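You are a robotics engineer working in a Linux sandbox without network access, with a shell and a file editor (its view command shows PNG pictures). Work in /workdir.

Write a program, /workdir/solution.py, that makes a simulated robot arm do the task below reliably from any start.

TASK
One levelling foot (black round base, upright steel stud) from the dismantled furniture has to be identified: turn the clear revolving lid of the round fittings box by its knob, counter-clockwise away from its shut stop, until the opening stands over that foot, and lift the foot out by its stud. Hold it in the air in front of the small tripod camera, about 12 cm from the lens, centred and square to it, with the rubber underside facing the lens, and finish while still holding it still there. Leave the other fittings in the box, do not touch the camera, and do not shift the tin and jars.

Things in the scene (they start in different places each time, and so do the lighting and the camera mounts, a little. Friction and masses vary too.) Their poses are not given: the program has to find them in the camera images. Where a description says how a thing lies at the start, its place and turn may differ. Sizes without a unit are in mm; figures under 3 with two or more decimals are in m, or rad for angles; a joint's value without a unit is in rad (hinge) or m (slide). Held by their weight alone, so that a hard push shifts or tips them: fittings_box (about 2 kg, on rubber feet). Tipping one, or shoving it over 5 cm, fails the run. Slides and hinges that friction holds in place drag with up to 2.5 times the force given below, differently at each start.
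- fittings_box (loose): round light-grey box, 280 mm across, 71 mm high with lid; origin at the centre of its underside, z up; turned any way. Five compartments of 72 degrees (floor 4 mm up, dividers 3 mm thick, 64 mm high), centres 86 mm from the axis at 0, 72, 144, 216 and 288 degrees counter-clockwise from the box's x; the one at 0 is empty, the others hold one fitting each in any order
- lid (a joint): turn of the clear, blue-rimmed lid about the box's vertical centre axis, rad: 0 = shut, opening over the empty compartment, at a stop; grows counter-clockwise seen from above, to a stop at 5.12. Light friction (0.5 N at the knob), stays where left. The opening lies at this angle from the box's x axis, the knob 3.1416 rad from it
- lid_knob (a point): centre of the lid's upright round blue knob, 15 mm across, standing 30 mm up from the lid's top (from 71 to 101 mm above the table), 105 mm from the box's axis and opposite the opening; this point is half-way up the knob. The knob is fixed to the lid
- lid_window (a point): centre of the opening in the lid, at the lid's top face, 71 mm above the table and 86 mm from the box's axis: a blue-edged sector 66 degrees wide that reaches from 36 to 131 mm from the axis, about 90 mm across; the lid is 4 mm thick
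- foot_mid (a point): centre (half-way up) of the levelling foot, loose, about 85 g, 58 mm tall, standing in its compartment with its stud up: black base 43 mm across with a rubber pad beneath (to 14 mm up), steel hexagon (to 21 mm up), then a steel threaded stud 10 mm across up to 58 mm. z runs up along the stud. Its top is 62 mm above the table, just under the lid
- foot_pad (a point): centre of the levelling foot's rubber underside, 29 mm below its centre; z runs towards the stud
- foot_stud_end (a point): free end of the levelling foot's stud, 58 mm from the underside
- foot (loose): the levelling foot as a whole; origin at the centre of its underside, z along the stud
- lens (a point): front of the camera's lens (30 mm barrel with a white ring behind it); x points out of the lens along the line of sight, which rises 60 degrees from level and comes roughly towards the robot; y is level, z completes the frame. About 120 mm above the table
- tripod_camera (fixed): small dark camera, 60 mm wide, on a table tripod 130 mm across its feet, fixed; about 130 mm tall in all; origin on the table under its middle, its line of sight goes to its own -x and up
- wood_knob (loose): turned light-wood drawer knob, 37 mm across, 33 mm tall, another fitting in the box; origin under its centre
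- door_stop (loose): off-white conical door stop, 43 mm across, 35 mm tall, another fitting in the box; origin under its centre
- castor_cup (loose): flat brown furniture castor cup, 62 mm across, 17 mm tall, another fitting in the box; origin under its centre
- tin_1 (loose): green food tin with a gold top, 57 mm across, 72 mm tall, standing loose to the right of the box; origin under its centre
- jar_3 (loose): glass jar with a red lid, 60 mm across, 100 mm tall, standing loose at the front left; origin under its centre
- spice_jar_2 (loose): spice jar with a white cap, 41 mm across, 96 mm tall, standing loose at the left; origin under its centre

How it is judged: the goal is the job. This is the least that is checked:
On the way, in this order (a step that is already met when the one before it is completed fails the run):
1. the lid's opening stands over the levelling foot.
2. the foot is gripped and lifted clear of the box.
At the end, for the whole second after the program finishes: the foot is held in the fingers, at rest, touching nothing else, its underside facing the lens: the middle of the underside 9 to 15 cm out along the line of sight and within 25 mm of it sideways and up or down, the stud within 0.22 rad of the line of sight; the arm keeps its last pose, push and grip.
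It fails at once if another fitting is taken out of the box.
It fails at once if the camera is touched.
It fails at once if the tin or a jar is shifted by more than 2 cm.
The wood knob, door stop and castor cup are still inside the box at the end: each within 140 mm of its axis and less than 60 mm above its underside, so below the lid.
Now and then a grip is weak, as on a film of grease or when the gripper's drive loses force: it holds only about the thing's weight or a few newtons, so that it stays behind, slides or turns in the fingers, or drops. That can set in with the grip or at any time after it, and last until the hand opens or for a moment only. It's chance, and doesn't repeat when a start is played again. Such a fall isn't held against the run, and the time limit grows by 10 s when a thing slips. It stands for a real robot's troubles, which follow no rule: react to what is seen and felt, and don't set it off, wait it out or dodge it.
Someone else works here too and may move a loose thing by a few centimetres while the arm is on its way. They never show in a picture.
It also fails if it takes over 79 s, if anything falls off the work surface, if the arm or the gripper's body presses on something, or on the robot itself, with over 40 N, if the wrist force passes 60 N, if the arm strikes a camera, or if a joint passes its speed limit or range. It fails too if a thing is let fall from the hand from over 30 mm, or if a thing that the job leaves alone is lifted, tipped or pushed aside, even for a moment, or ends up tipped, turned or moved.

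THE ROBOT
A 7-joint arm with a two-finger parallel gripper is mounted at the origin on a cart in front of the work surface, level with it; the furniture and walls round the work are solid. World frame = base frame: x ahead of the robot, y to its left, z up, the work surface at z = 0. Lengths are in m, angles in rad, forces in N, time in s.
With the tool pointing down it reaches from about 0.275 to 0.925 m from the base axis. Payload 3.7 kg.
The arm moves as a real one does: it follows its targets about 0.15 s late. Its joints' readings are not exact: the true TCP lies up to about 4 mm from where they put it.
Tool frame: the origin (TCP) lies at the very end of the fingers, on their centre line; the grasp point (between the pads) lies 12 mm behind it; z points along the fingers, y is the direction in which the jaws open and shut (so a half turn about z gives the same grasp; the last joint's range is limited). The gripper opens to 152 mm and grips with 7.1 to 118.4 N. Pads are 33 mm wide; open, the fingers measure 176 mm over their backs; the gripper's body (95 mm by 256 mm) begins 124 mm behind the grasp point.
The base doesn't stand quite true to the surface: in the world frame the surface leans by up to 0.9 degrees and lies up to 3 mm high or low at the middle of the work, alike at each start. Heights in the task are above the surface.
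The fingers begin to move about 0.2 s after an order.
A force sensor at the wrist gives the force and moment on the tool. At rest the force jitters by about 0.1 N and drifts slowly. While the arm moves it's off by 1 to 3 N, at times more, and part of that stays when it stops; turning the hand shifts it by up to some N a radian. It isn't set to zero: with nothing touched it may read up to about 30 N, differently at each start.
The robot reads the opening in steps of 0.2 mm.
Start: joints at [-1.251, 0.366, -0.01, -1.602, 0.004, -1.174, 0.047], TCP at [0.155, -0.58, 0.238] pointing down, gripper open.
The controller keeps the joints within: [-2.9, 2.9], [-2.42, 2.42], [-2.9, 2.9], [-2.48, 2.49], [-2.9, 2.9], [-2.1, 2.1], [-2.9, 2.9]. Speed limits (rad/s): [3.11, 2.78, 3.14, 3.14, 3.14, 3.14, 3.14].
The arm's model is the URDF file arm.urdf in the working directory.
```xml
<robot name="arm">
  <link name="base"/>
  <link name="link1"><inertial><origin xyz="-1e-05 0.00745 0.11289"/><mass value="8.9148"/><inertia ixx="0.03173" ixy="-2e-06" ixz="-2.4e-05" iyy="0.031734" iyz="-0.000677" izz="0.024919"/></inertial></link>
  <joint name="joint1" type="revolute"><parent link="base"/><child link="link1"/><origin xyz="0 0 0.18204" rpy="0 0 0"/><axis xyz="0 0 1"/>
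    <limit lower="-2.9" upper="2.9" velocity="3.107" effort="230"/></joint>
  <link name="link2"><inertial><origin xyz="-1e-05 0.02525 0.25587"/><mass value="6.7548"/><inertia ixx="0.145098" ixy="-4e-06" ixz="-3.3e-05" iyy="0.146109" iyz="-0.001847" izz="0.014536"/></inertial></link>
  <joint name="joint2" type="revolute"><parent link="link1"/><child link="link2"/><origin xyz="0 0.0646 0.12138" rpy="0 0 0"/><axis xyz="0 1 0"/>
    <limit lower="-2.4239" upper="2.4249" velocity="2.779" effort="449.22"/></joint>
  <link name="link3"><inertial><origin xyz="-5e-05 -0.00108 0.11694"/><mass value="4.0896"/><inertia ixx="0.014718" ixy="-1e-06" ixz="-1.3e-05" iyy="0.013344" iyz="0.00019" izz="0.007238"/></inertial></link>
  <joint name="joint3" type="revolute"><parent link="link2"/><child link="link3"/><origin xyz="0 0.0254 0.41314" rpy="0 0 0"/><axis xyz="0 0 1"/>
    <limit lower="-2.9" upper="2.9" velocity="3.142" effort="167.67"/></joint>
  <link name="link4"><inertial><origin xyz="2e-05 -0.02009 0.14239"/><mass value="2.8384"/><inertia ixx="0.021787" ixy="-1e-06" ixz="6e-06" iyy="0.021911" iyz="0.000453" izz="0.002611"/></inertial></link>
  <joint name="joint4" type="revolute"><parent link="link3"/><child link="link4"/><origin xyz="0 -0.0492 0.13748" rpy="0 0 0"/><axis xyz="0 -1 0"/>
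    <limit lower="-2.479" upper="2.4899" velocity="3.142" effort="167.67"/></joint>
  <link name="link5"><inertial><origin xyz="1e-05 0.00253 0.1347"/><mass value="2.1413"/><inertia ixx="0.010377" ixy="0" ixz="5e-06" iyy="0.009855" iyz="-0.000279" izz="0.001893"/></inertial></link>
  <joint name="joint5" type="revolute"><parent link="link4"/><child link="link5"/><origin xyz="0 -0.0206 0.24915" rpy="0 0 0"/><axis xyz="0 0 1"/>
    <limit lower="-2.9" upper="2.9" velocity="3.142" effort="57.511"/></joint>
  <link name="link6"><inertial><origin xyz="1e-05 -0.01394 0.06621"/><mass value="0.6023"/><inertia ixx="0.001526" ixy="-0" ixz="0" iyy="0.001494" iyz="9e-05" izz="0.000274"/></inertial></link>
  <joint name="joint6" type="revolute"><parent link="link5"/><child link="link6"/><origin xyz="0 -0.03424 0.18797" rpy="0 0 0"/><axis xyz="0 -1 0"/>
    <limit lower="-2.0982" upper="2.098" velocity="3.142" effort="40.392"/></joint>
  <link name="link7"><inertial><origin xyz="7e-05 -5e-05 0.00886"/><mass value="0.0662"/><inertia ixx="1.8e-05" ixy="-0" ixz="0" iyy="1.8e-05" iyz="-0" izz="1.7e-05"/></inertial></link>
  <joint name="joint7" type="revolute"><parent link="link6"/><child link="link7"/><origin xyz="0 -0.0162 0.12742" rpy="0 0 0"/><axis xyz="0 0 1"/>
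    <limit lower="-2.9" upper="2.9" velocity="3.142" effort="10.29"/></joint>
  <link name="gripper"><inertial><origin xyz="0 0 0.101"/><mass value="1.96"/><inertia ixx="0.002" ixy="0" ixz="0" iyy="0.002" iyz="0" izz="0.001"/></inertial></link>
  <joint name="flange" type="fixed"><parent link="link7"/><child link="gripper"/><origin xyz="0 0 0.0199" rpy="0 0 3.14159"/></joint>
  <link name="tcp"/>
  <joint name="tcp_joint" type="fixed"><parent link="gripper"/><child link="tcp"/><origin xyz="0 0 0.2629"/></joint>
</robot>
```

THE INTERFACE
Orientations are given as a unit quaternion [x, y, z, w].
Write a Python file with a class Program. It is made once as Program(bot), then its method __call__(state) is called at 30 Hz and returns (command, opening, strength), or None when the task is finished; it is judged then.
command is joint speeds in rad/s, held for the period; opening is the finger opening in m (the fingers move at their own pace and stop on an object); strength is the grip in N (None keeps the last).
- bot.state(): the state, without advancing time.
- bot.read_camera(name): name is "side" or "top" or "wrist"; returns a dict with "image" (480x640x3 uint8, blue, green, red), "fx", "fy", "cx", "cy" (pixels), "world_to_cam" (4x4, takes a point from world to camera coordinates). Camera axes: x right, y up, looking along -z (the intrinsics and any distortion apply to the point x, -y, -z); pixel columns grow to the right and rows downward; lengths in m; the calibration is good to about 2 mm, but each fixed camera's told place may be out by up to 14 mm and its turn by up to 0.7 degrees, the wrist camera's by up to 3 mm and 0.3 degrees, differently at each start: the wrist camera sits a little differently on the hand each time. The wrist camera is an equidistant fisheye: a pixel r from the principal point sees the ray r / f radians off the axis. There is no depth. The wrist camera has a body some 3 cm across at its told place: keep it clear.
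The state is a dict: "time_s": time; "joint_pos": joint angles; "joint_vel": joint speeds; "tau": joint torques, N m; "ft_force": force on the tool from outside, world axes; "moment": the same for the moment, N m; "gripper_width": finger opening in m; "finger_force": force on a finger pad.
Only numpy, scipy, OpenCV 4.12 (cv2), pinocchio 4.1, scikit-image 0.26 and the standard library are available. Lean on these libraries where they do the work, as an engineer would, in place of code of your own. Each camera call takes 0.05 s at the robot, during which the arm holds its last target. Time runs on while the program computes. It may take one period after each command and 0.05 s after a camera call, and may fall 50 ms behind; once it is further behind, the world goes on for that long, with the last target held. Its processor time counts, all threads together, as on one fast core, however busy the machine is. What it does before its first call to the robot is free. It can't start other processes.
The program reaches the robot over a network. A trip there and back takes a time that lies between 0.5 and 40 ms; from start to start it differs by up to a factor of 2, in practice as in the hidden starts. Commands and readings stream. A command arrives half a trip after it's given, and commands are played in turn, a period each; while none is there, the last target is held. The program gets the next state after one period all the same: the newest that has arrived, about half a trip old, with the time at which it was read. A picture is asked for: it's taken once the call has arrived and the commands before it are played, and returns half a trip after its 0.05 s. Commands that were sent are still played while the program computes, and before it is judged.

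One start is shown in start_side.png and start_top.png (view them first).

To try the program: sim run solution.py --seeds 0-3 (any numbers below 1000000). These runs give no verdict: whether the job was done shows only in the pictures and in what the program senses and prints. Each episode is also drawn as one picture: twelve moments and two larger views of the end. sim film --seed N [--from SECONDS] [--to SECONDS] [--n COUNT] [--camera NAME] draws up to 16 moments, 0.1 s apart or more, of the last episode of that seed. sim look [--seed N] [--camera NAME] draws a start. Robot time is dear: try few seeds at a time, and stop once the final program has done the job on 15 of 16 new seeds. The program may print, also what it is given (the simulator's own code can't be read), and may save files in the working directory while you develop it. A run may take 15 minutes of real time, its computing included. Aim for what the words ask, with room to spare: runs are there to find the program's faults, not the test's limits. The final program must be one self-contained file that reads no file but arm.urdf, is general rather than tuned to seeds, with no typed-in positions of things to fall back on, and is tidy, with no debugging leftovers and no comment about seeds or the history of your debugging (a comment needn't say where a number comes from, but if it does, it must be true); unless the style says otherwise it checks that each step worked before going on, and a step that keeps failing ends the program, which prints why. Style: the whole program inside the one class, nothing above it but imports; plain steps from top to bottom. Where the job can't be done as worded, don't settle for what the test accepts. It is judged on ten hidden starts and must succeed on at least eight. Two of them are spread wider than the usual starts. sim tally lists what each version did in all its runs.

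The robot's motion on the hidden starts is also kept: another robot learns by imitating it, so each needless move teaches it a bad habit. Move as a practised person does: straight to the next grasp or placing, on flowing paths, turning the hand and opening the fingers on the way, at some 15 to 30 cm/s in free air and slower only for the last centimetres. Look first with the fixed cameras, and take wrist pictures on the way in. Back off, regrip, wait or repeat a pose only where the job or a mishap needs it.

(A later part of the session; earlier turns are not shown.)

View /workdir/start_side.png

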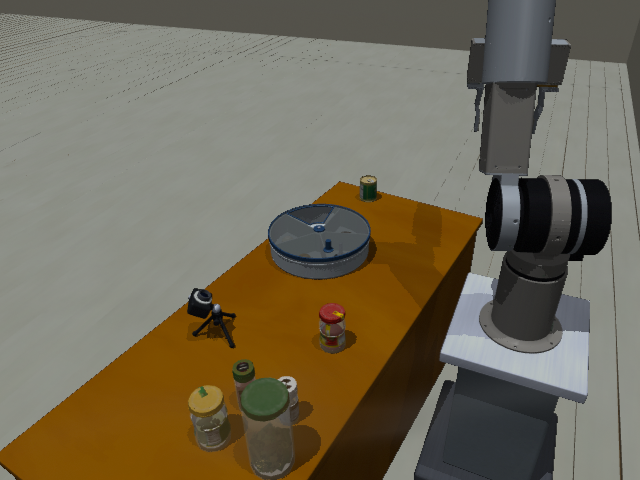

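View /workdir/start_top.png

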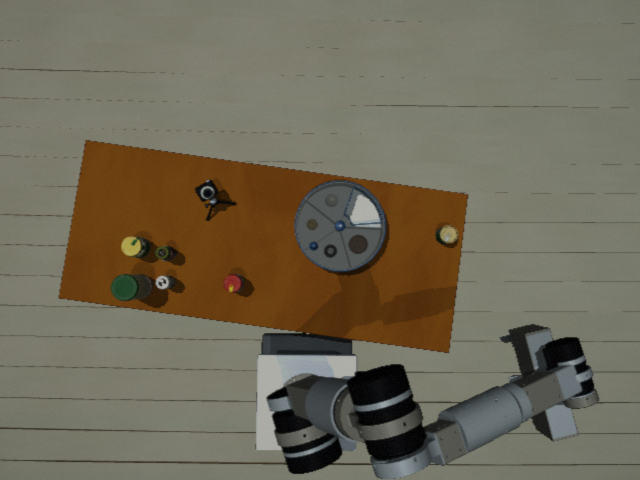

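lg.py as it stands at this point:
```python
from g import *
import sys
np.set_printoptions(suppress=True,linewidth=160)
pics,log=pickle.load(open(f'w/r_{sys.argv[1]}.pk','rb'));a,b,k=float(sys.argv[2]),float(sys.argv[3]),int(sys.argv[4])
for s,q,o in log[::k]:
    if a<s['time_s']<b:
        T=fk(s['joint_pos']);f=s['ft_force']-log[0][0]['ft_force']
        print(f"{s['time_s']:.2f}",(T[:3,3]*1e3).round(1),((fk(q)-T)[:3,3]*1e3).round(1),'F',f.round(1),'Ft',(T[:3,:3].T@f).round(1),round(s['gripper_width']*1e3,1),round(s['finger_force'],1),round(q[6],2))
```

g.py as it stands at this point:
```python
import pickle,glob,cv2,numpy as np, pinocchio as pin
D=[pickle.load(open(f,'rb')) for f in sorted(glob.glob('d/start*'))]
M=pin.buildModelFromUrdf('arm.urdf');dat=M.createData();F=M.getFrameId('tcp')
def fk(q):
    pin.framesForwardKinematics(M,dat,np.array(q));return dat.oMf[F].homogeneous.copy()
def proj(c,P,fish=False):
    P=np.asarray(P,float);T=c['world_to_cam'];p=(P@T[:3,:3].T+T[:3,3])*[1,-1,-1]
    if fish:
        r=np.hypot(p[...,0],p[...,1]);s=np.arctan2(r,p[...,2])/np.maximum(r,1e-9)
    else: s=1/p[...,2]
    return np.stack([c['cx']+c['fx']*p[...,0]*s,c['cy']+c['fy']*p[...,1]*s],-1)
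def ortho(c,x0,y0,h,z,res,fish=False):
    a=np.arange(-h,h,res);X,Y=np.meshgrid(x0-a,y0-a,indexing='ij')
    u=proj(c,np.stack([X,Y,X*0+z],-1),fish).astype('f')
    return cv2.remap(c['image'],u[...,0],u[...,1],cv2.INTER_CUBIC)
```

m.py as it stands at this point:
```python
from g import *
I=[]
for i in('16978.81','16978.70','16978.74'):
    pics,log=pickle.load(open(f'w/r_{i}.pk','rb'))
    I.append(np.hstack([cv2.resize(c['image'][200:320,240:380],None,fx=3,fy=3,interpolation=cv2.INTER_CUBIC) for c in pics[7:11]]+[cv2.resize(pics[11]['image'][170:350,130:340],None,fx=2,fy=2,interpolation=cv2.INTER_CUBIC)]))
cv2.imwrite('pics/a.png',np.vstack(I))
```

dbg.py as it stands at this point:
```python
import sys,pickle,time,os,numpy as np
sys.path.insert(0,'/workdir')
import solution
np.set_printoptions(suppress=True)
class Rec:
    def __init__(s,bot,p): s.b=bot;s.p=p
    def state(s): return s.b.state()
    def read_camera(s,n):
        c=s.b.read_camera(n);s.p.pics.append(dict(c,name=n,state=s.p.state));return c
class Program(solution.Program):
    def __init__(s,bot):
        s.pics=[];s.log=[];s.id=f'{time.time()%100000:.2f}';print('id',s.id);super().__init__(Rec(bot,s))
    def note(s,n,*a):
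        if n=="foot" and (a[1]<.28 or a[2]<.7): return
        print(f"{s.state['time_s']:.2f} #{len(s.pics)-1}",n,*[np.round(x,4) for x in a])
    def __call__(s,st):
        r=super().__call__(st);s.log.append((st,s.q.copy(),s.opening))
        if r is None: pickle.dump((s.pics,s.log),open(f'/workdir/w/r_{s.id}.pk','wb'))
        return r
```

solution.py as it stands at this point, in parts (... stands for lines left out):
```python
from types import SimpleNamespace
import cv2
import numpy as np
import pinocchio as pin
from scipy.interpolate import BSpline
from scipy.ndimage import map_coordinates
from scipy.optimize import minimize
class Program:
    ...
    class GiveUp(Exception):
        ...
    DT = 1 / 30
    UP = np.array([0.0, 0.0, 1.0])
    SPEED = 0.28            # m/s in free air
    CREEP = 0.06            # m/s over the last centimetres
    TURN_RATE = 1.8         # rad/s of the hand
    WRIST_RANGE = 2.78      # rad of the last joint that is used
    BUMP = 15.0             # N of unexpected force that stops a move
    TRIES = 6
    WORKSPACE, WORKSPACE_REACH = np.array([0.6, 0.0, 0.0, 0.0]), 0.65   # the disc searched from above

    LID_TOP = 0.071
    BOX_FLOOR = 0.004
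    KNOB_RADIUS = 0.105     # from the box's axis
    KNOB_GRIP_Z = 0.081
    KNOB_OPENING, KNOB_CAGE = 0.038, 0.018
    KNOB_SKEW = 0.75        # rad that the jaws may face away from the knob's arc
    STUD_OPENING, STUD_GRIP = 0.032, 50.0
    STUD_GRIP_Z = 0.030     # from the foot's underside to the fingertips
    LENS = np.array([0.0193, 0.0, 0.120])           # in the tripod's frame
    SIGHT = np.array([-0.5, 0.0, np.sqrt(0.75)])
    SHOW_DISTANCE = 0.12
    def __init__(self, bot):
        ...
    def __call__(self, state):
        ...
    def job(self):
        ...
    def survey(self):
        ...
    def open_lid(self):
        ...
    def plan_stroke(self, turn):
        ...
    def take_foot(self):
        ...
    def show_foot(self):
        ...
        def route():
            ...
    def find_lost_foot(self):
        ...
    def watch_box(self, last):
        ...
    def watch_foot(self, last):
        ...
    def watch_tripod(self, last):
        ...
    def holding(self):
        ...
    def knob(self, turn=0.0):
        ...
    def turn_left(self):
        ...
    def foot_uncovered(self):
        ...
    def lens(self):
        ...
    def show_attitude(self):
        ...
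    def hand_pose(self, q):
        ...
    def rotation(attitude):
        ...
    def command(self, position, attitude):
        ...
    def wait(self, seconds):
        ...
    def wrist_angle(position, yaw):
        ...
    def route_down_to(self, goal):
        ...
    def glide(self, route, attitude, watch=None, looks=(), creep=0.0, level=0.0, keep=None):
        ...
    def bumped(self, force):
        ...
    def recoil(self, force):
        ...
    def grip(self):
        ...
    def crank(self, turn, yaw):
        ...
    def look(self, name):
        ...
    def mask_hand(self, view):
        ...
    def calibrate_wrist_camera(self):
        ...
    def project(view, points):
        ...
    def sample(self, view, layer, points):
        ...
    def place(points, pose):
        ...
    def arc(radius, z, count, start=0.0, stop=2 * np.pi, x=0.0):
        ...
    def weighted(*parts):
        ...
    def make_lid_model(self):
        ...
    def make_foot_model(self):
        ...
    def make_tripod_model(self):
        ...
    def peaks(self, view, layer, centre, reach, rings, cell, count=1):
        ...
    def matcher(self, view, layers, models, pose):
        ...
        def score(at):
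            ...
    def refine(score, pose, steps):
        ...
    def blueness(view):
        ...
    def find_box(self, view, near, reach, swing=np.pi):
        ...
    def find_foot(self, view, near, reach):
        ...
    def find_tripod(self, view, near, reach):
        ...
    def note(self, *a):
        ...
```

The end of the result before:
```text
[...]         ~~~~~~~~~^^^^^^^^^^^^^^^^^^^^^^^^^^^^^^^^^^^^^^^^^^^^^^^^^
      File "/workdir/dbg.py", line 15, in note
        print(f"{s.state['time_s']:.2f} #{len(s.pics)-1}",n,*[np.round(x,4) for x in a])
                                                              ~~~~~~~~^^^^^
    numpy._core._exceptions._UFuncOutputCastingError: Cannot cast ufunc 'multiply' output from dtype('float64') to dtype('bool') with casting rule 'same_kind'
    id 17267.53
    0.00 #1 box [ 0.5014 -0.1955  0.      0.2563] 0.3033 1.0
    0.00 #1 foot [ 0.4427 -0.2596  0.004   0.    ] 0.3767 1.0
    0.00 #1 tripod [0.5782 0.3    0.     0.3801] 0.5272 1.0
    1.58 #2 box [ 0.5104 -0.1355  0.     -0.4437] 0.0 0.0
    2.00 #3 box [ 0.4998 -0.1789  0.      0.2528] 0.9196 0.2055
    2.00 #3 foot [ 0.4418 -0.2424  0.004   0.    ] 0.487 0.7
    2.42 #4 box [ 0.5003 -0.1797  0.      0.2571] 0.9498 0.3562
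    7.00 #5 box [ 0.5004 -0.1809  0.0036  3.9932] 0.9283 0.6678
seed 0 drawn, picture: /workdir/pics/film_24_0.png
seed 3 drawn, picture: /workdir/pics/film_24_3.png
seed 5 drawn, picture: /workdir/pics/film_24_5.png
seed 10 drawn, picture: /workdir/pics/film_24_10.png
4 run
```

```bash
cd /workdir; sed -i 's/np.round(x,4) for x in a/np.round(np.array(x,float),4) for x in a/; s/s.id=f[^;]*;/s.id=os.urandom(3).hex();/' dbg.py; sed -i 's/KNOB_GRIP_Z = 0.081/KNOB_GRIP_Z = 0.084/' solution.py
sim run dbg.py --seeds 3,5,12,13,14,15 | tee -a runs.txt
```

```text
seed 3: ran (11.24 s, 0.07 s of it while the program computed)
  peaks (forces smoothed over 0.04 s; joint_speed as a share of its limit): {'wrist_N': 5.86, 'joint_speed': 0.51}
  printed:
    id 3f825e
    0.00 #1 box [ 0.5014 -0.1955  0.      0.2563] 0.3033 1.0
    0.00 #1 foot [ 0.4427 -0.2596  0.004   0.    ] 0.3767 1.0
    0.00 #1 tripod [0.5782 0.3    0.     0.3801] 0.5272 1.0
    1.53 #2 box [ 0.5614 -0.1775  0.     -0.4437] 0.0 0.0
    1.98 #3 box [ 0.4995 -0.1787  0.      0.258 ] 0.9145 0.2055
    1.98 #3 foot [ 0.4418 -0.2425  0.004   0.    ] 0.4887 0.7167
    2.40 #4 box [ 0.5002 -0.1796  0.      0.2594] 0.9515 0.3562
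    6.95 #5 box [ 0.5004 -0.1809  0.0035  3.9984] 0.9317 0.6884
    6.95 #5 left -0.0223 1.0
    7.38 #6 box [ 0.4996 -0.1801  0.0037  3.9958] 0.902 0.7637
    7.38 #6 foot [ 0.442  -0.2439  0.0077  0.    ] 1.3522 0.9333
    7.38 #6 left -0.0177 1.0
    8.59 #6 grip 0.009 49.989
    8.74 #7 lost 0.0096 10.9331 [ 0.442  -0.2439  0.0401]
    Stopped: lost
seed 5: ran (32.9 s, 0.07 s of it while the program computed)
  peaks (forces smoothed over 0.04 s; joint_speed as a share of its limit): {'wrist_N': 3.98, 'joint_speed': 0.6}
  printed:
    id add80c
    0.00 #1 box [ 0.5116  0.0059  0.     -1.0858] 0.2937 1.0
    0.00 #1 foot [ 0.444  -0.0462  0.004   0.    ] 0.5263 1.0
    0.00 #1 tripod [0.6227 0.2104 0.     0.2169] 0.5736 1.0
    2.64 #2 box [ 0.5111  0.0052  0.0003 -1.0674] 0.8118 0.8322
    2.64 #2 foot [ 0.4441 -0.0487  0.0043  0.    ] 0.8216 1.0
    3.09 #3 box [ 0.5126  0.0043  0.0007 -1.0692] 0.8785 0.8527
    3.09 #3 foot [ 0.4462 -0.0483  0.0047  0.    ] 0.8212 1.0
    3.51 #4 box [ 0.5134  0.0041  0.0012 -1.0713] 0.9332 0.7945
    3.51 #4 foot [ 0.4469 -0.0479  0.0052  0.    ] 0.7243 1.0
    11.53 #5 box [0.5126 0.0039 0.     3.7547] 0.9196 0.6712
    11.53 #5 foot [ 0.4753 -0.0509  0.004   0.    ] 0.4419 0.85
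    11.53 #5 left 0.3595 0.0
    12.15 #6 box [0.5122 0.0044 0.0008 3.7506] 0.9004 0.7568
    12.15 #6 foot [ 0.4453 -0.0489  0.0048  0.    ] 1.6165 0.8833
    12.15 #6 foot [ 0.446  -0.0178  0.0048  0.    ] 0.3299 0.9333
    12.60 #7 box [0.513  0.003  0.0008 3.7682] 0.9239 0.4932
    12.98 #8 box [0.5134 0.0028 0.0008 3.7569] 0.9396 0.3356
    15.47 #9 box [0.5126 0.0037 0.0004 3.8111] 0.9219 0.6438
    15.47 #9 foot [ 0.4774 -0.0521  0.0044  0.    ] 0.4854 0.8333
    15.47 #9 left 0.3393 0.0
    16.08 #10 box [0.5122 0.0043 0.0006 3.7989] 0.8952 0.7432
    16.08 #10 foot [ 0.4451 -0.0487  0.0046  0.    ] 1.6778 0.8667
    16.08 #10 foot [ 0.4691 -0.029   0.0046  0.    ] 0.3426 0.85
    16.53 #11 box [ 0.5129  0.0032 -0.0002  3.8047] 0.9373 0.5068
    16.95 #12 box [ 0.5133  0.0028 -0.0002  3.8031] 0.9639 0.3425
    19.47 #13 box [0.5126 0.0037 0.0003 3.8071] 0.9231 0.6438
    19.47 #13 foot [ 0.4774 -0.0523  0.0043  0.    ] 0.4861 0.8333
    19.47 #13 left 0.3439 0.0
    20.09 #14 box [0.5121 0.0044 0.0006 3.8011] 0.8933 0.7466
    20.09 #14 foot [ 0.4451 -0.0486  0.0046  0.    ] 1.6658 0.8667
    20.09 #14 foot [ 0.4688 -0.0296  0.0046  0.    ] 0.3269 0.95
    20.54 #15 box [0.5128 0.003  0.0006 3.8063] 0.9362 0.5
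    20.96 #16 box [0.5133 0.0027 0.0006 3.808 ] 0.9608 0.3425
    23.48 #17 box [0.5126 0.0039 0.0003 3.812 ] 0.9243 0.6438
    23.48 #17 foot [ 0.4759 -0.0511  0.0043  0.    ] 0.4939 0.8167
    23.48 #17 left 0.3116 0.0
    24.09 #18 box [0.5122 0.0043 0.0008 3.8011] 0.8946 0.7466
    24.09 #18 foot [ 0.4451 -0.0486  0.0048  0.    ] 1.6641 0.8833
    24.09 #18 foot [ 0.4687 -0.0294  0.0048  0.    ] 0.3592 0.9
    24.54 #19 box [0.5129 0.0031 0.0003 3.8105] 0.9356 0.5034
    24.96 #20 box [0.5134 0.0027 0.0003 3.8082] 0.9643 0.339
    27.41 #21 box [0.5125 0.0037 0.0002 3.8121] 0.9207 0.6438
    27.41 #21 foot [ 0.4756 -0.0504  0.0042  0.    ] 0.496 0.8167
    27.41 #21 left 0.3019 0.0
    28.02 #22 box [0.5122 0.0044 0.0006 3.804 ] 0.8942 0.7466
    28.02 #22 foot [ 0.445  -0.0487  0.0046  0.    ] 1.6745 0.8667
    28.02 #22 foot [ 0.4412 -0.0179  0.0046  0.    ] 0.3011 0.9333
    28.48 #23 box [0.513  0.003  0.0006 3.8135] 0.9326 0.4966
    28.90 #24 box [0.5134 0.0027 0.0006 3.8088] 0.9622 0.339
    31.35 #25 box [0.5125 0.0038 0.0004 3.812 ] 0.9232 0.6438
    31.35 #25 foot [ 0.4773 -0.052   0.0044  0.    ] 0.4759 0.8333
    31.35 #25 left 0.3381 0.0
    Stopped: the foot could not be taken and held
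seed 12: ran (14.76 s, 0.08 s of it while the program computed)
  peaks (forces smoothed over 0.04 s; joint_speed as a share of its limit): {'wrist_N': 3.72, 'joint_speed': 0.61}
  printed:
    id d98348
    0.00 #1 box [ 0.5226  0.0626  0.     -1.4225] 0.2826 1.0
    0.00 #1 foot [0.4466 0.0364 0.004  0.    ] 0.5642 1.0
    0.00 #1 tripod [0.6694 0.2221 0.     0.4254] 0.6004 1.0
    2.95 #2 box [ 0.5175  0.0488  0.004  -1.4113] 0.8602 0.6575
    2.95 #2 foot [0.4425 0.0198 0.008  0.    ] 0.8446 1.0
    3.37 #3 box [ 0.5191  0.0479  0.0034 -1.4146] 0.904 0.8014
    3.37 #3 foot [0.4438 0.0201 0.0074 0.    ] 0.8472 1.0
    3.78 #4 box [ 0.5195  0.0476  0.0032 -1.4151] 0.9364 0.7945
    3.78 #4 foot [0.4447 0.0206 0.0072 0.    ] 0.7537 1.0
    8.93 #5 box [0.5177 0.0475 0.0025 3.463 ] 0.9038 0.5993
    8.93 #5 foot [0.4425 0.0199 0.0065 0.    ] 1.7187 1.0
    8.93 #5 left 0.0301 1.0
    9.39 #6 box [0.5174 0.0484 0.0025 3.4635] 0.9296 0.4075
    9.39 #6 foot [0.4413 0.0207 0.0065 0.    ] 1.7743 0.9833
    9.39 #6 left 0.0278 1.0
    10.61 #6 grip 0.009 49.9607
    11.46 #8 tripod [0.6636 0.2114 0.     0.4657] 0.6897 1.0
    11.94 #9 tripod [0.6634 0.2088 0.     0.4581] 0.8224 1.0
    Done: the foot is held still in front of the lens.
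seed 13: ran (20.16 s, 0.11 s of it while the program computed)
  peaks (forces smoothed over 0.04 s; joint_speed as a share of its limit): {'wrist_N': 9.55, 'joint_speed': 0.59}
  printed:
    id ef9274
    0.00 #1 box [ 0.5201 -0.0401  0.     -1.2284] 0.2651 1.0
    0.00 #1 foot [0.5638 0.0344 0.004  0.    ] 0.3624 1.0
    0.00 #1 tripod [0.5824 0.3077 0.     0.1299] 0.4324 1.0
    2.58 #2 box [ 0.5015 -0.0514  0.0027 -1.2166] 0.8253 0.6849
    2.58 #2 foot [0.5424 0.0218 0.0067 0.    ] 0.4945 1.0
    3.02 #3 box [ 0.503  -0.052   0.0039 -1.2165] 0.8762 0.8425
    3.02 #3 foot [0.5442 0.0221 0.0079 0.    ] 0.5535 1.0
    3.41 #4 box [ 0.5035 -0.0521  0.0041 -1.2143] 0.9199 0.8151
    3.41 #4 foot [0.5449 0.0223 0.0081 0.    ] 0.5633 1.0
    7.19 #5 box [ 0.5032 -0.0514  0.0022  1.0621] 0.858 0.5856
    7.19 #5 foot [0.5447 0.0231 0.0062 0.    ] 1.1044 1.0
    7.19 #5 left 0.0001 1.0
    7.64 #6 box [ 0.5033 -0.0519  0.0022  1.7198] 0.6702 0.3219
    7.64 #6 foot [0.5456 0.0229 0.0062 0.    ] 1.0507 0.9167
    7.64 #6 left 5.6196 0.0
    8.67 #7 box [ 0.5035 -0.0524  0.0022  1.062 ] 0.8459 0.411
    8.67 #7 foot [0.5461 0.0223 0.0062 0.    ] 1.0458 1.0
    8.85 #8 box [ 0.5033 -0.0527  0.0022  1.0633] 0.8575 0.4658
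    8.85 #8 foot [0.5457 0.0218 0.0062 0.    ] 1.0947 1.0
    9.93 #9 box [ 0.501  -0.0521  0.0031  1.0564] 0.9037 0.5342
    10.45 #10 box [ 0.5    -0.0514  0.0031  1.0584] 0.9228 0.3356
    14.23 #11 box [ 0.5025 -0.0525  0.004   1.057 ] 0.8919 0.6062
    14.23 #11 foot [0.5451 0.0212 0.008  0.    ] 1.073 1.0
    14.23 #11 left -0.0099 1.0
    14.72 #12 box [ 0.5035 -0.0523  0.004   1.064 ] 0.9135 0.2911
    14.72 #12 foot [0.5461 0.0223 0.008  0.    ] 1.0418 0.9167
    14.72 #12 left -0.0122 1.0
    15.90 #12 grip 0.009 50.0096
    16.85 #14 tripod [0.5595 0.2931 0.     0.143 ] 0.7386 1.0
    17.33 #15 tripod [0.5612 0.2929 0.     0.1261] 0.8535 1.0
    Done: the foot is held still in front of the lens.
seed 14: ran (13.65 s, 0.1 s of it while the program computed)
  peaks (forces smoothed over 0.04 s; joint_speed as a share of its limit): {'wrist_N': 4.26, 'joint_speed': 0.53}
  printed:
    id 428e47
    0.00 #1 box [ 0.5569 -0.1382  0.      2.3533] 0.3134 1.0
    0.00 #1 foot [ 0.638 -0.16   0.004  0.   ] 0.4395 1.0
    0.00 #1 tripod [0.6273 0.1844 0.     0.2024] 0.5654 1.0
    2.17 #2 box [ 0.5537 -0.1521  0.0036  2.3631] 0.6689 0.5205
    2.17 #2 foot [ 0.6341 -0.1744  0.0076  0.    ] 0.4952 0.9333
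    2.58 #3 box [ 0.5545 -0.153   0.0036  2.3541] 0.6185 0.3836
    2.58 #3 foot [ 0.6352 -0.1751  0.0076  0.    ] 0.5178 1.0
    3.00 #4 box [ 0.5548 -0.1535  0.0036  2.3517] 0.7496 0.3322
    7.53 #5 box [ 0.5557 -0.1529  0.0035  6.0368] 0.7419 0.7432
    7.53 #5 left -0.0207 1.0
    7.97 #6 box [ 0.5559 -0.1535  0.0036  6.0382] 0.8186 0.7432
    7.97 #6 foot [ 0.6365 -0.1752  0.0076  0.    ] 0.8191 0.9833
    7.97 #6 left -0.018 1.0
    9.16 #6 grip 0.009 49.9867
    10.38 #8 tripod [0.6259 0.1682 0.     0.211 ] 0.8418 0.7329
    10.86 #9 tripod [0.6278 0.1677 0.     0.1955] 0.7532 1.0
    Done: the foot is held still in front of the lens.
seed 15: ran (13.64 s, 0.1 s of it while the program computed)
  peaks (forces smoothed over 0.04 s; joint_speed as a share of its limit): {'wrist_N': 3.86, 'joint_speed': 0.31}
  printed:
    id ea35fd
    0.00 #1 box [ 0.5285  0.0338  0.     -2.2945] 0.2309 1.0
    0.00 #1 foot [ 0.5634 -0.0413  0.004   0.    ] 0.4671 1.0
    0.00 #1 tripod [0.6281 0.3495 0.     0.3074] 0.4607 1.0
    2.93 #2 box [ 0.5308  0.0252  0.0021 -2.2753] 0.5094 0.6849
    2.93 #2 foot [ 0.5668 -0.049   0.004   0.    ] 0.5095 1.0
    3.38 #3 box [ 0.5332  0.0244  0.     -2.2718] 0.4259 0.4281
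    3.80 #4 box [ 0.5314  0.0215  0.     -2.2835] 0.9524 0.3048
    3.98 #5 box [ 0.5311  0.0217  0.     -2.284 ] 0.957 0.3014
    4.24 #6 box [ 0.5314  0.0211  0.     -2.2823] 0.9479 0.3116
    7.36 #7 box [ 0.5318  0.0181  0.0029 -1.1481] 0.5661 0.6301
    7.36 #7 left 0.0103 1.0
    7.81 #8 box [ 0.5292  0.0217 -0.0002 -1.1488] 0.8297 0.7568
    7.81 #8 foot [ 0.5651 -0.0524  0.0038  0.    ] 1.0617 0.9833
    7.81 #8 left 0.0299 1.0
    9.03 #8 grip 0.009 49.9745
    10.34 #10 tripod [0.6283 0.3383 0.     0.3324] 0.7041 0.6644
    10.86 #11 tripod [0.6304 0.3386 0.     0.3233] 0.6817 1.0
    Done: the foot is held still in front of the lens.
seed 3 drawn, picture: /workdir/pics/film_30_3.png
seed 5 drawn, picture: /workdir/pics/film_30_5.png
seed 12 drawn, picture: /workdir/pics/film_30_12.png
seed 13 drawn, picture: /workdir/pics/film_30_13.png
seed 14 drawn, picture: /workdir/pics/film_30_14.png
seed 15 drawn, picture: /workdir/pics/film_30_15.png
6 run
```

```bash
cd /workdir; python3 lg.py 3f825e 8.1 11.3 2; python3 lg.py ef9274 7.3 14 5
cat > m.py <<'E'
from g import *
from solution import Program
from types import SimpleNamespace as N
I=[]
for i,k in(('add80c',5),('ef9274',6),('ea35fd',3),('428e47',3),('ea35fd',7)):
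    pics,log=pickle.load(open(f'w/r_{i}.pk','rb'));im=pics[k]['image']
    f=im.astype('f');b=(f[...,0]-f[...,2])/(f.sum(2)+30)
    I.append(np.hstack([im,cv2.cvtColor((Program.blueness(N(image=im))*255).astype('uint8'),8),cv2.cvtColor(np.clip(b*800+128,0,255).astype('uint8'),8)])[:320])
cv2.imwrite('pics/a.png',np.vstack(I))
E
python3 m.py
```

View /workdir/pics/a.png

```text
8.16 [ 443.  -244.9   45.3] [-0.9  1.  -7.6] F [-1.7 -1.4 -0.2] Ft [-1.4 -1.7  0.2] 32.1 0.0 -1.99
8.22 [ 442.7 -244.6   41.5] [-0.6  0.7 -3.8] F [-1.6 -0.9 -0.7] Ft [-0.9 -1.6  0.7] 32.1 0.0 -1.99
8.29 [ 442.3 -244.4   39.2] [-0.3  0.5 -1.4] F [-1.6 -0.6 -0.2] Ft [-0.6 -1.6  0.2] 32.1 0.0 -1.99
8.36 [ 442.3 -244.3   38.3] [-0.2  0.4 -0.6] F [-0.9 -1.1 -0.3] Ft [-1.1 -0.9  0.3] 32.1 0.0 -1.99
8.43 [ 442.2 -244.2   38.2] [-0.2  0.4 -0.4] F [-1.  -1.3 -0.2] Ft [-1.3 -1.   0.2] 24.4 0.0 -1.99
8.49 [ 442.1 -244.2   38.2] [-0.1  0.3 -0.5] F [-1.1 -1.1 -0.4] Ft [-1.1 -1.1  0.4] 11.1 0.0 -2.0
8.56 [ 442.2 -244.1   38.3] [-0.1  0.2 -0.5] F [-0.1 -1.3 -0.2] Ft [-1.3 -0.1  0.2] 9.0 50.0 -2.0
8.68 [ 441.7 -243.9   38.3] [0.3 0.  1.7] F [-1.1 -0.9 -0.8] Ft [-0.9 -1.1  0.8] 9.0 50.0 -2.0
8.74 [ 441.6 -243.8   38.4] [ 0.4 -0.   1.7] F [-1.1 -0.9 -0.8] Ft [-0.9 -1.1  0.8] 9.6 10.9 -2.0
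8.86 [ 441.4 -243.7   38.4] [ 0.6 -0.2  1.7] F [-1.1 -1.1 -1. ] Ft [-1.1 -1.1  1. ] 9.6 8.9 -2.0
8.93 [ 441.3 -243.6   38.4] [ 0.7 -0.3  1.7] F [-1.  -1.1 -1. ] Ft [-1.1 -1.   1. ] 9.6 8.9 -2.0
8.99 [ 440.7 -243.3   38.4] [ 1.3 -0.6  1.6] F [-0.7 -1.1 -0.9] Ft [-1.1 -0.7  0.9] 9.6 8.9 -2.0
9.06 [ 440.  -243.    38.5] [ 2.  -0.9  1.5] F [-1.9 -0.4 -1.6] Ft [-0.4 -1.9  1.6] 9.6 8.9 -2.0
9.12 [ 440.7 -243.4   39. ] [ 1.3 -0.5  1. ] F [-0.9 -1.2 -1.2] Ft [-1.2 -0.9  1.2] 9.6 8.9 -2.0
9.19 [ 441.5 -243.8   39.5] [ 0.5 -0.1  0.6] F [-0.9 -1.2 -0.7] Ft [-1.2 -0.9  0.7] 9.6 8.9 -2.0
9.26 [ 442.  -244.    39.8] [0.1 0.1 0.2] F [-1.3 -0.9 -0.8] Ft [-0.9 -1.3  0.8] 9.6 8.9 -2.01
9.32 [ 442.2 -244.1   40.1] [-0.2  0.2 -0. ] F [-1.4 -1.3 -0.9] Ft [-1.3 -1.4  0.9] 9.6 8.9 -2.01
9.39 [ 442.3 -244.1   40.2] [-0.3  0.3 -0.2] F [-1.5 -1.1 -1.1] Ft [-1.1 -1.5  1.1] 9.6 8.9 -2.01
9.46 [ 442.5 -244.2   40.4] [-0.4  0.3 -0.4] F [-1.4 -1.1 -0.9] Ft [-1.1 -1.4  0.9] 9.6 8.9 -2.01
9.53 [ 442.6 -244.3   40.6] [-0.5  0.4 -0.5] F [-1.3 -1.2 -0.9] Ft [-1.2 -1.3  0.9] 9.6 8.9 -2.01
9.59 [ 442.7 -244.3   40.7] [-0.6  0.4 -0.6] F [-1.4 -1.1 -0.8] Ft [-1.1 -1.4  0.8] 9.6 8.9 -2.01
9.66 [ 442.7 -244.3   40.8] [-0.7  0.4 -0.7] F [-1.3 -1.  -0.9] Ft [-1.  -1.3  0.9] 9.6 8.9 -2.01
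9.72 [ 442.8 -244.3   40.9] [-0.7  0.5 -0.8] F [-1.3 -1.  -0.9] Ft [-1.  -1.3  0.9] 9.6 8.9 -2.01
9.79 [ 442.8 -244.4   41. ] [-0.8  0.5 -0.9] F [-1.3 -0.9 -0.9] Ft [-0.8 -1.4  0.9] 9.6 8.9 -2.01
7.41 [536.6   7.6 170.1] [  8.2  15.3 -42.1] F [ 2.2 -1.   3.9] Ft [-0.6  2.3 -3.9] 32.1 0.0 -1.28
7.58 [551.3  26.1 136.4] [ -6.5  -3.  -43.8] F [ 2.6 -0.5  0. ] Ft [-0.1  2.6 -0. ] 32.1 0.0 -1.28
7.80 [549.3  26.1  93.4] [ -4.6  -2.9 -12.8] F [ 3.  -0.1 -0.2] Ft [0.3 2.9 0.2] 32.1 0.0 -1.29
7.97 [547.5  23.4  84.4] [-2.8 -0.3  7.8] F [ 2.6 -1.3 -1.2] Ft [-1.   2.7  1.2] 32.1 0.0 -1.29
8.13 [541.   21.6  87.2] [ 3.7  1.5 36.1] F [ 1.4 -0.8 -3.3] Ft [-0.6  1.5  3.2] 37.0 0.0 -1.17
8.30 [541.   21.7 116.2] [ 3.3 -0.9 41.4] F [ 2.   0.1 -1.8] Ft [0.7 1.9 1.7] 37.9 0.0 -0.89
8.47 [542.5  18.6 150. ] [ -0.9 -17.5  23.2] F [ 3.3  0.4 -0.1] Ft [2.1 2.6 0.1] 38.1 0.0 -0.65
8.63 [540.1   1.7 167.6] [ -1.7 -22.8  11.5] F [ 4.2 -0.6  2. ] Ft [ 2.8  3.2 -2. ] 38.1 0.0 -0.41
8.85 [536.1 -22.  175. ] [ 0.3 -5.   4.7] F [ 1.3 -3.   0.7] Ft [-0.   3.3 -0.7] 38.1 0.0 -0.36
9.07 [535.6 -26.8 177.5] [-10.5 -15.9   2. ] F [ 1.5 -1.4 -0.2] Ft [1.  1.8 0.2] 38.1 0.0 -0.29
9.23 [529.1 -38.4 181.6] [-18.1 -24.1  -2.9] F [ 1.8 -0.5 -0.1] Ft [1.6 0.8 0.1] 38.1 0.0 -0.03
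9.40 [514.9 -57.6 181.2] [-14.1 -19.   -3.6] F [-0.8 -1.  -0.2] Ft [-0.7  1.   0.2] 38.1 0.0 0.24
9.57 [504.4 -73.3 180.1] [-12.7 -16.1  -3.8] F [ 0.7 -0.7 -0.1] Ft [0.9 0.4 0.1] 38.1 0.0 0.5
9.73 [495.2 -86.  178.5] [-12.7 -16.2  -4.4] F [-0.2 -0.7  2.6] Ft [ 0.2  0.7 -2.6] 38.1 0.0 0.76
9.90 [486.3 -98.3 176.5] [-13.6 -17.7  -5.6] F [-0.1 -0.2 -0.2] Ft [0.1 0.2 0.2] 38.1 0.0 1.01
10.12 [ 475.3 -113.9  172.8] [-16.8 -19.3  -9.5] F [0.9 0.5 1.4] Ft [-0.3 -1.  -1.4] 38.1 0.0 1.26
10.28 [ 463.7 -129.3  165.4] [-14.  -14.3 -29.2] F [-1.3 -0.4  3.2] Ft [ 0.4  1.3 -3.2] 38.1 0.0 1.32
10.45 [ 454.2 -144.9  146.6] [ -4.9   1.4 -31.6] F [-0.9 -1.4  1.2] Ft [ 1.5  0.7 -1.2] 38.1 0.0 1.32
10.67 [ 452.6 -143.4  120.9] [ -3.8   0.3 -16.6] F [-0.1  0.3  0.1] Ft [-0.3  0.1 -0.1] 38.1 0.0 1.33
10.83 [ 450.9 -142.1  107.2] [ -2.3  -0.8 -12.9] F [ 0.2  0.8 -0.6] Ft [-0.8 -0.1  0.6] 38.1 0.0 1.34
11.00 [ 449.8 -142.7   96. ] [-1.3 -0.2 -8.9] F [-0.3  0.5 -0.4] Ft [-0.4  0.3  0.4] 38.1 0.0 1.35
11.17 [ 448.9 -142.9   88.3] [-0.3  0.  -1.2] F [ 0.5  0.4 -1. ] Ft [-0.4 -0.5  1. ] 38.1 0.0 1.36
11.33 [ 448.4 -143.    85.9] [0.1 0.1 1.2] F [0.5 0.8 0.3] Ft [-0.9 -0.4 -0.3] 24.6 0.0 1.41
11.50 [ 448.  -142.7   84.9] [ 0.4 -0.1  2.2] F [ 0.   1.2 -0.6] Ft [-1.2  0.2  0.6] 18.2 0.0 1.53
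11.67 [ 447.5 -143.6   85.2] [0.9 0.8 1.9] F [ 1.4 -0.3 -1.5] Ft [-0.1 -1.4  1.5] 18.0 0.0 1.71
11.83 [ 445.4 -145.1   86.1] [2.9 2.3 1. ] F [ 2.   1.7 -0.8] Ft [-2.4 -1.   0.8] 18.0 0.4 1.82
12.00 [ 444.8 -145.1   86.4] [3.5 2.3 0.7] F [ 1.3  0.7 -1. ] Ft [-1.3 -0.7  1. ] 18.0 0.0 1.86
12.17 [ 445.5 -143.9   86.1] [2.8 1.2 1. ] F [1.3 1.2 0.3] Ft [-1.7 -0.4 -0.3] 18.0 0.0 1.85
12.33 [ 448.3 -142.1   85.1] [ 0.  -0.7  2. ] F [ 0.3  1.2 -0.4] Ft [-1.2  0.5  0.4] 31.2 0.0 1.79
12.50 [ 450.2 -142.5   86.5] [-1.9 -0.3  0.6] F [1.4 1.2 0.3] Ft [-1.7 -0.6 -0.3] 31.9 0.0 1.79
12.67 [ 449.5 -143.    87.5] [-1.4  0.3 -0.4] F [0.8 0.8 0.1] Ft [-1.1 -0.3 -0.1] 24.6 0.0 1.8
12.83 [ 448.9 -142.9   87.6] [-0.8  0.3  4.1] F [ 0.8  1.1 -0.2] Ft [-1.4 -0.1  0.2] 18.2 0.0 1.81
13.00 [ 449.  -143.    91.6] [-0.9  0.4 23.5] F [ 2.6  0.7 -1.2] Ft [-1.9 -1.9  1.2] 31.2 0.0 1.77
13.17 [ 443.  -141.6  111.9] [ 5.7  0.1 43.8] F [ 0.3 -0.2 -1.6] Ft [ 0.  -0.4  1.6] 31.9 0.0 1.54
13.33 [ 446.2 -139.6  149.6] [15.  20.  25.7] F [-1.8 -0.2  2.2] Ft [ 0.6  1.7 -2.2] 32.1 0.0 1.3
13.50 [ 457.9 -122.   172.8] [16.6 25.8  8.1] F [-2.5  0.3  0.7] Ft [-0.5  2.4 -0.8] 32.1 0.0 1.06
13.67 [ 469.8 -102.3  179.4] [17.3 28.3  3.4] F [ 1.6 -0.6 -1.4] Ft [ 1.2 -1.2  1.4] 32.1 0.0 0.82
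13.83 [482.9 -81.1 184.1] [16.6 29.  -1.1] F [ 1.3 -2.2  0. ] Ft [ 2.5  0.3 -0. ] 32.1 0.0 0.58
```

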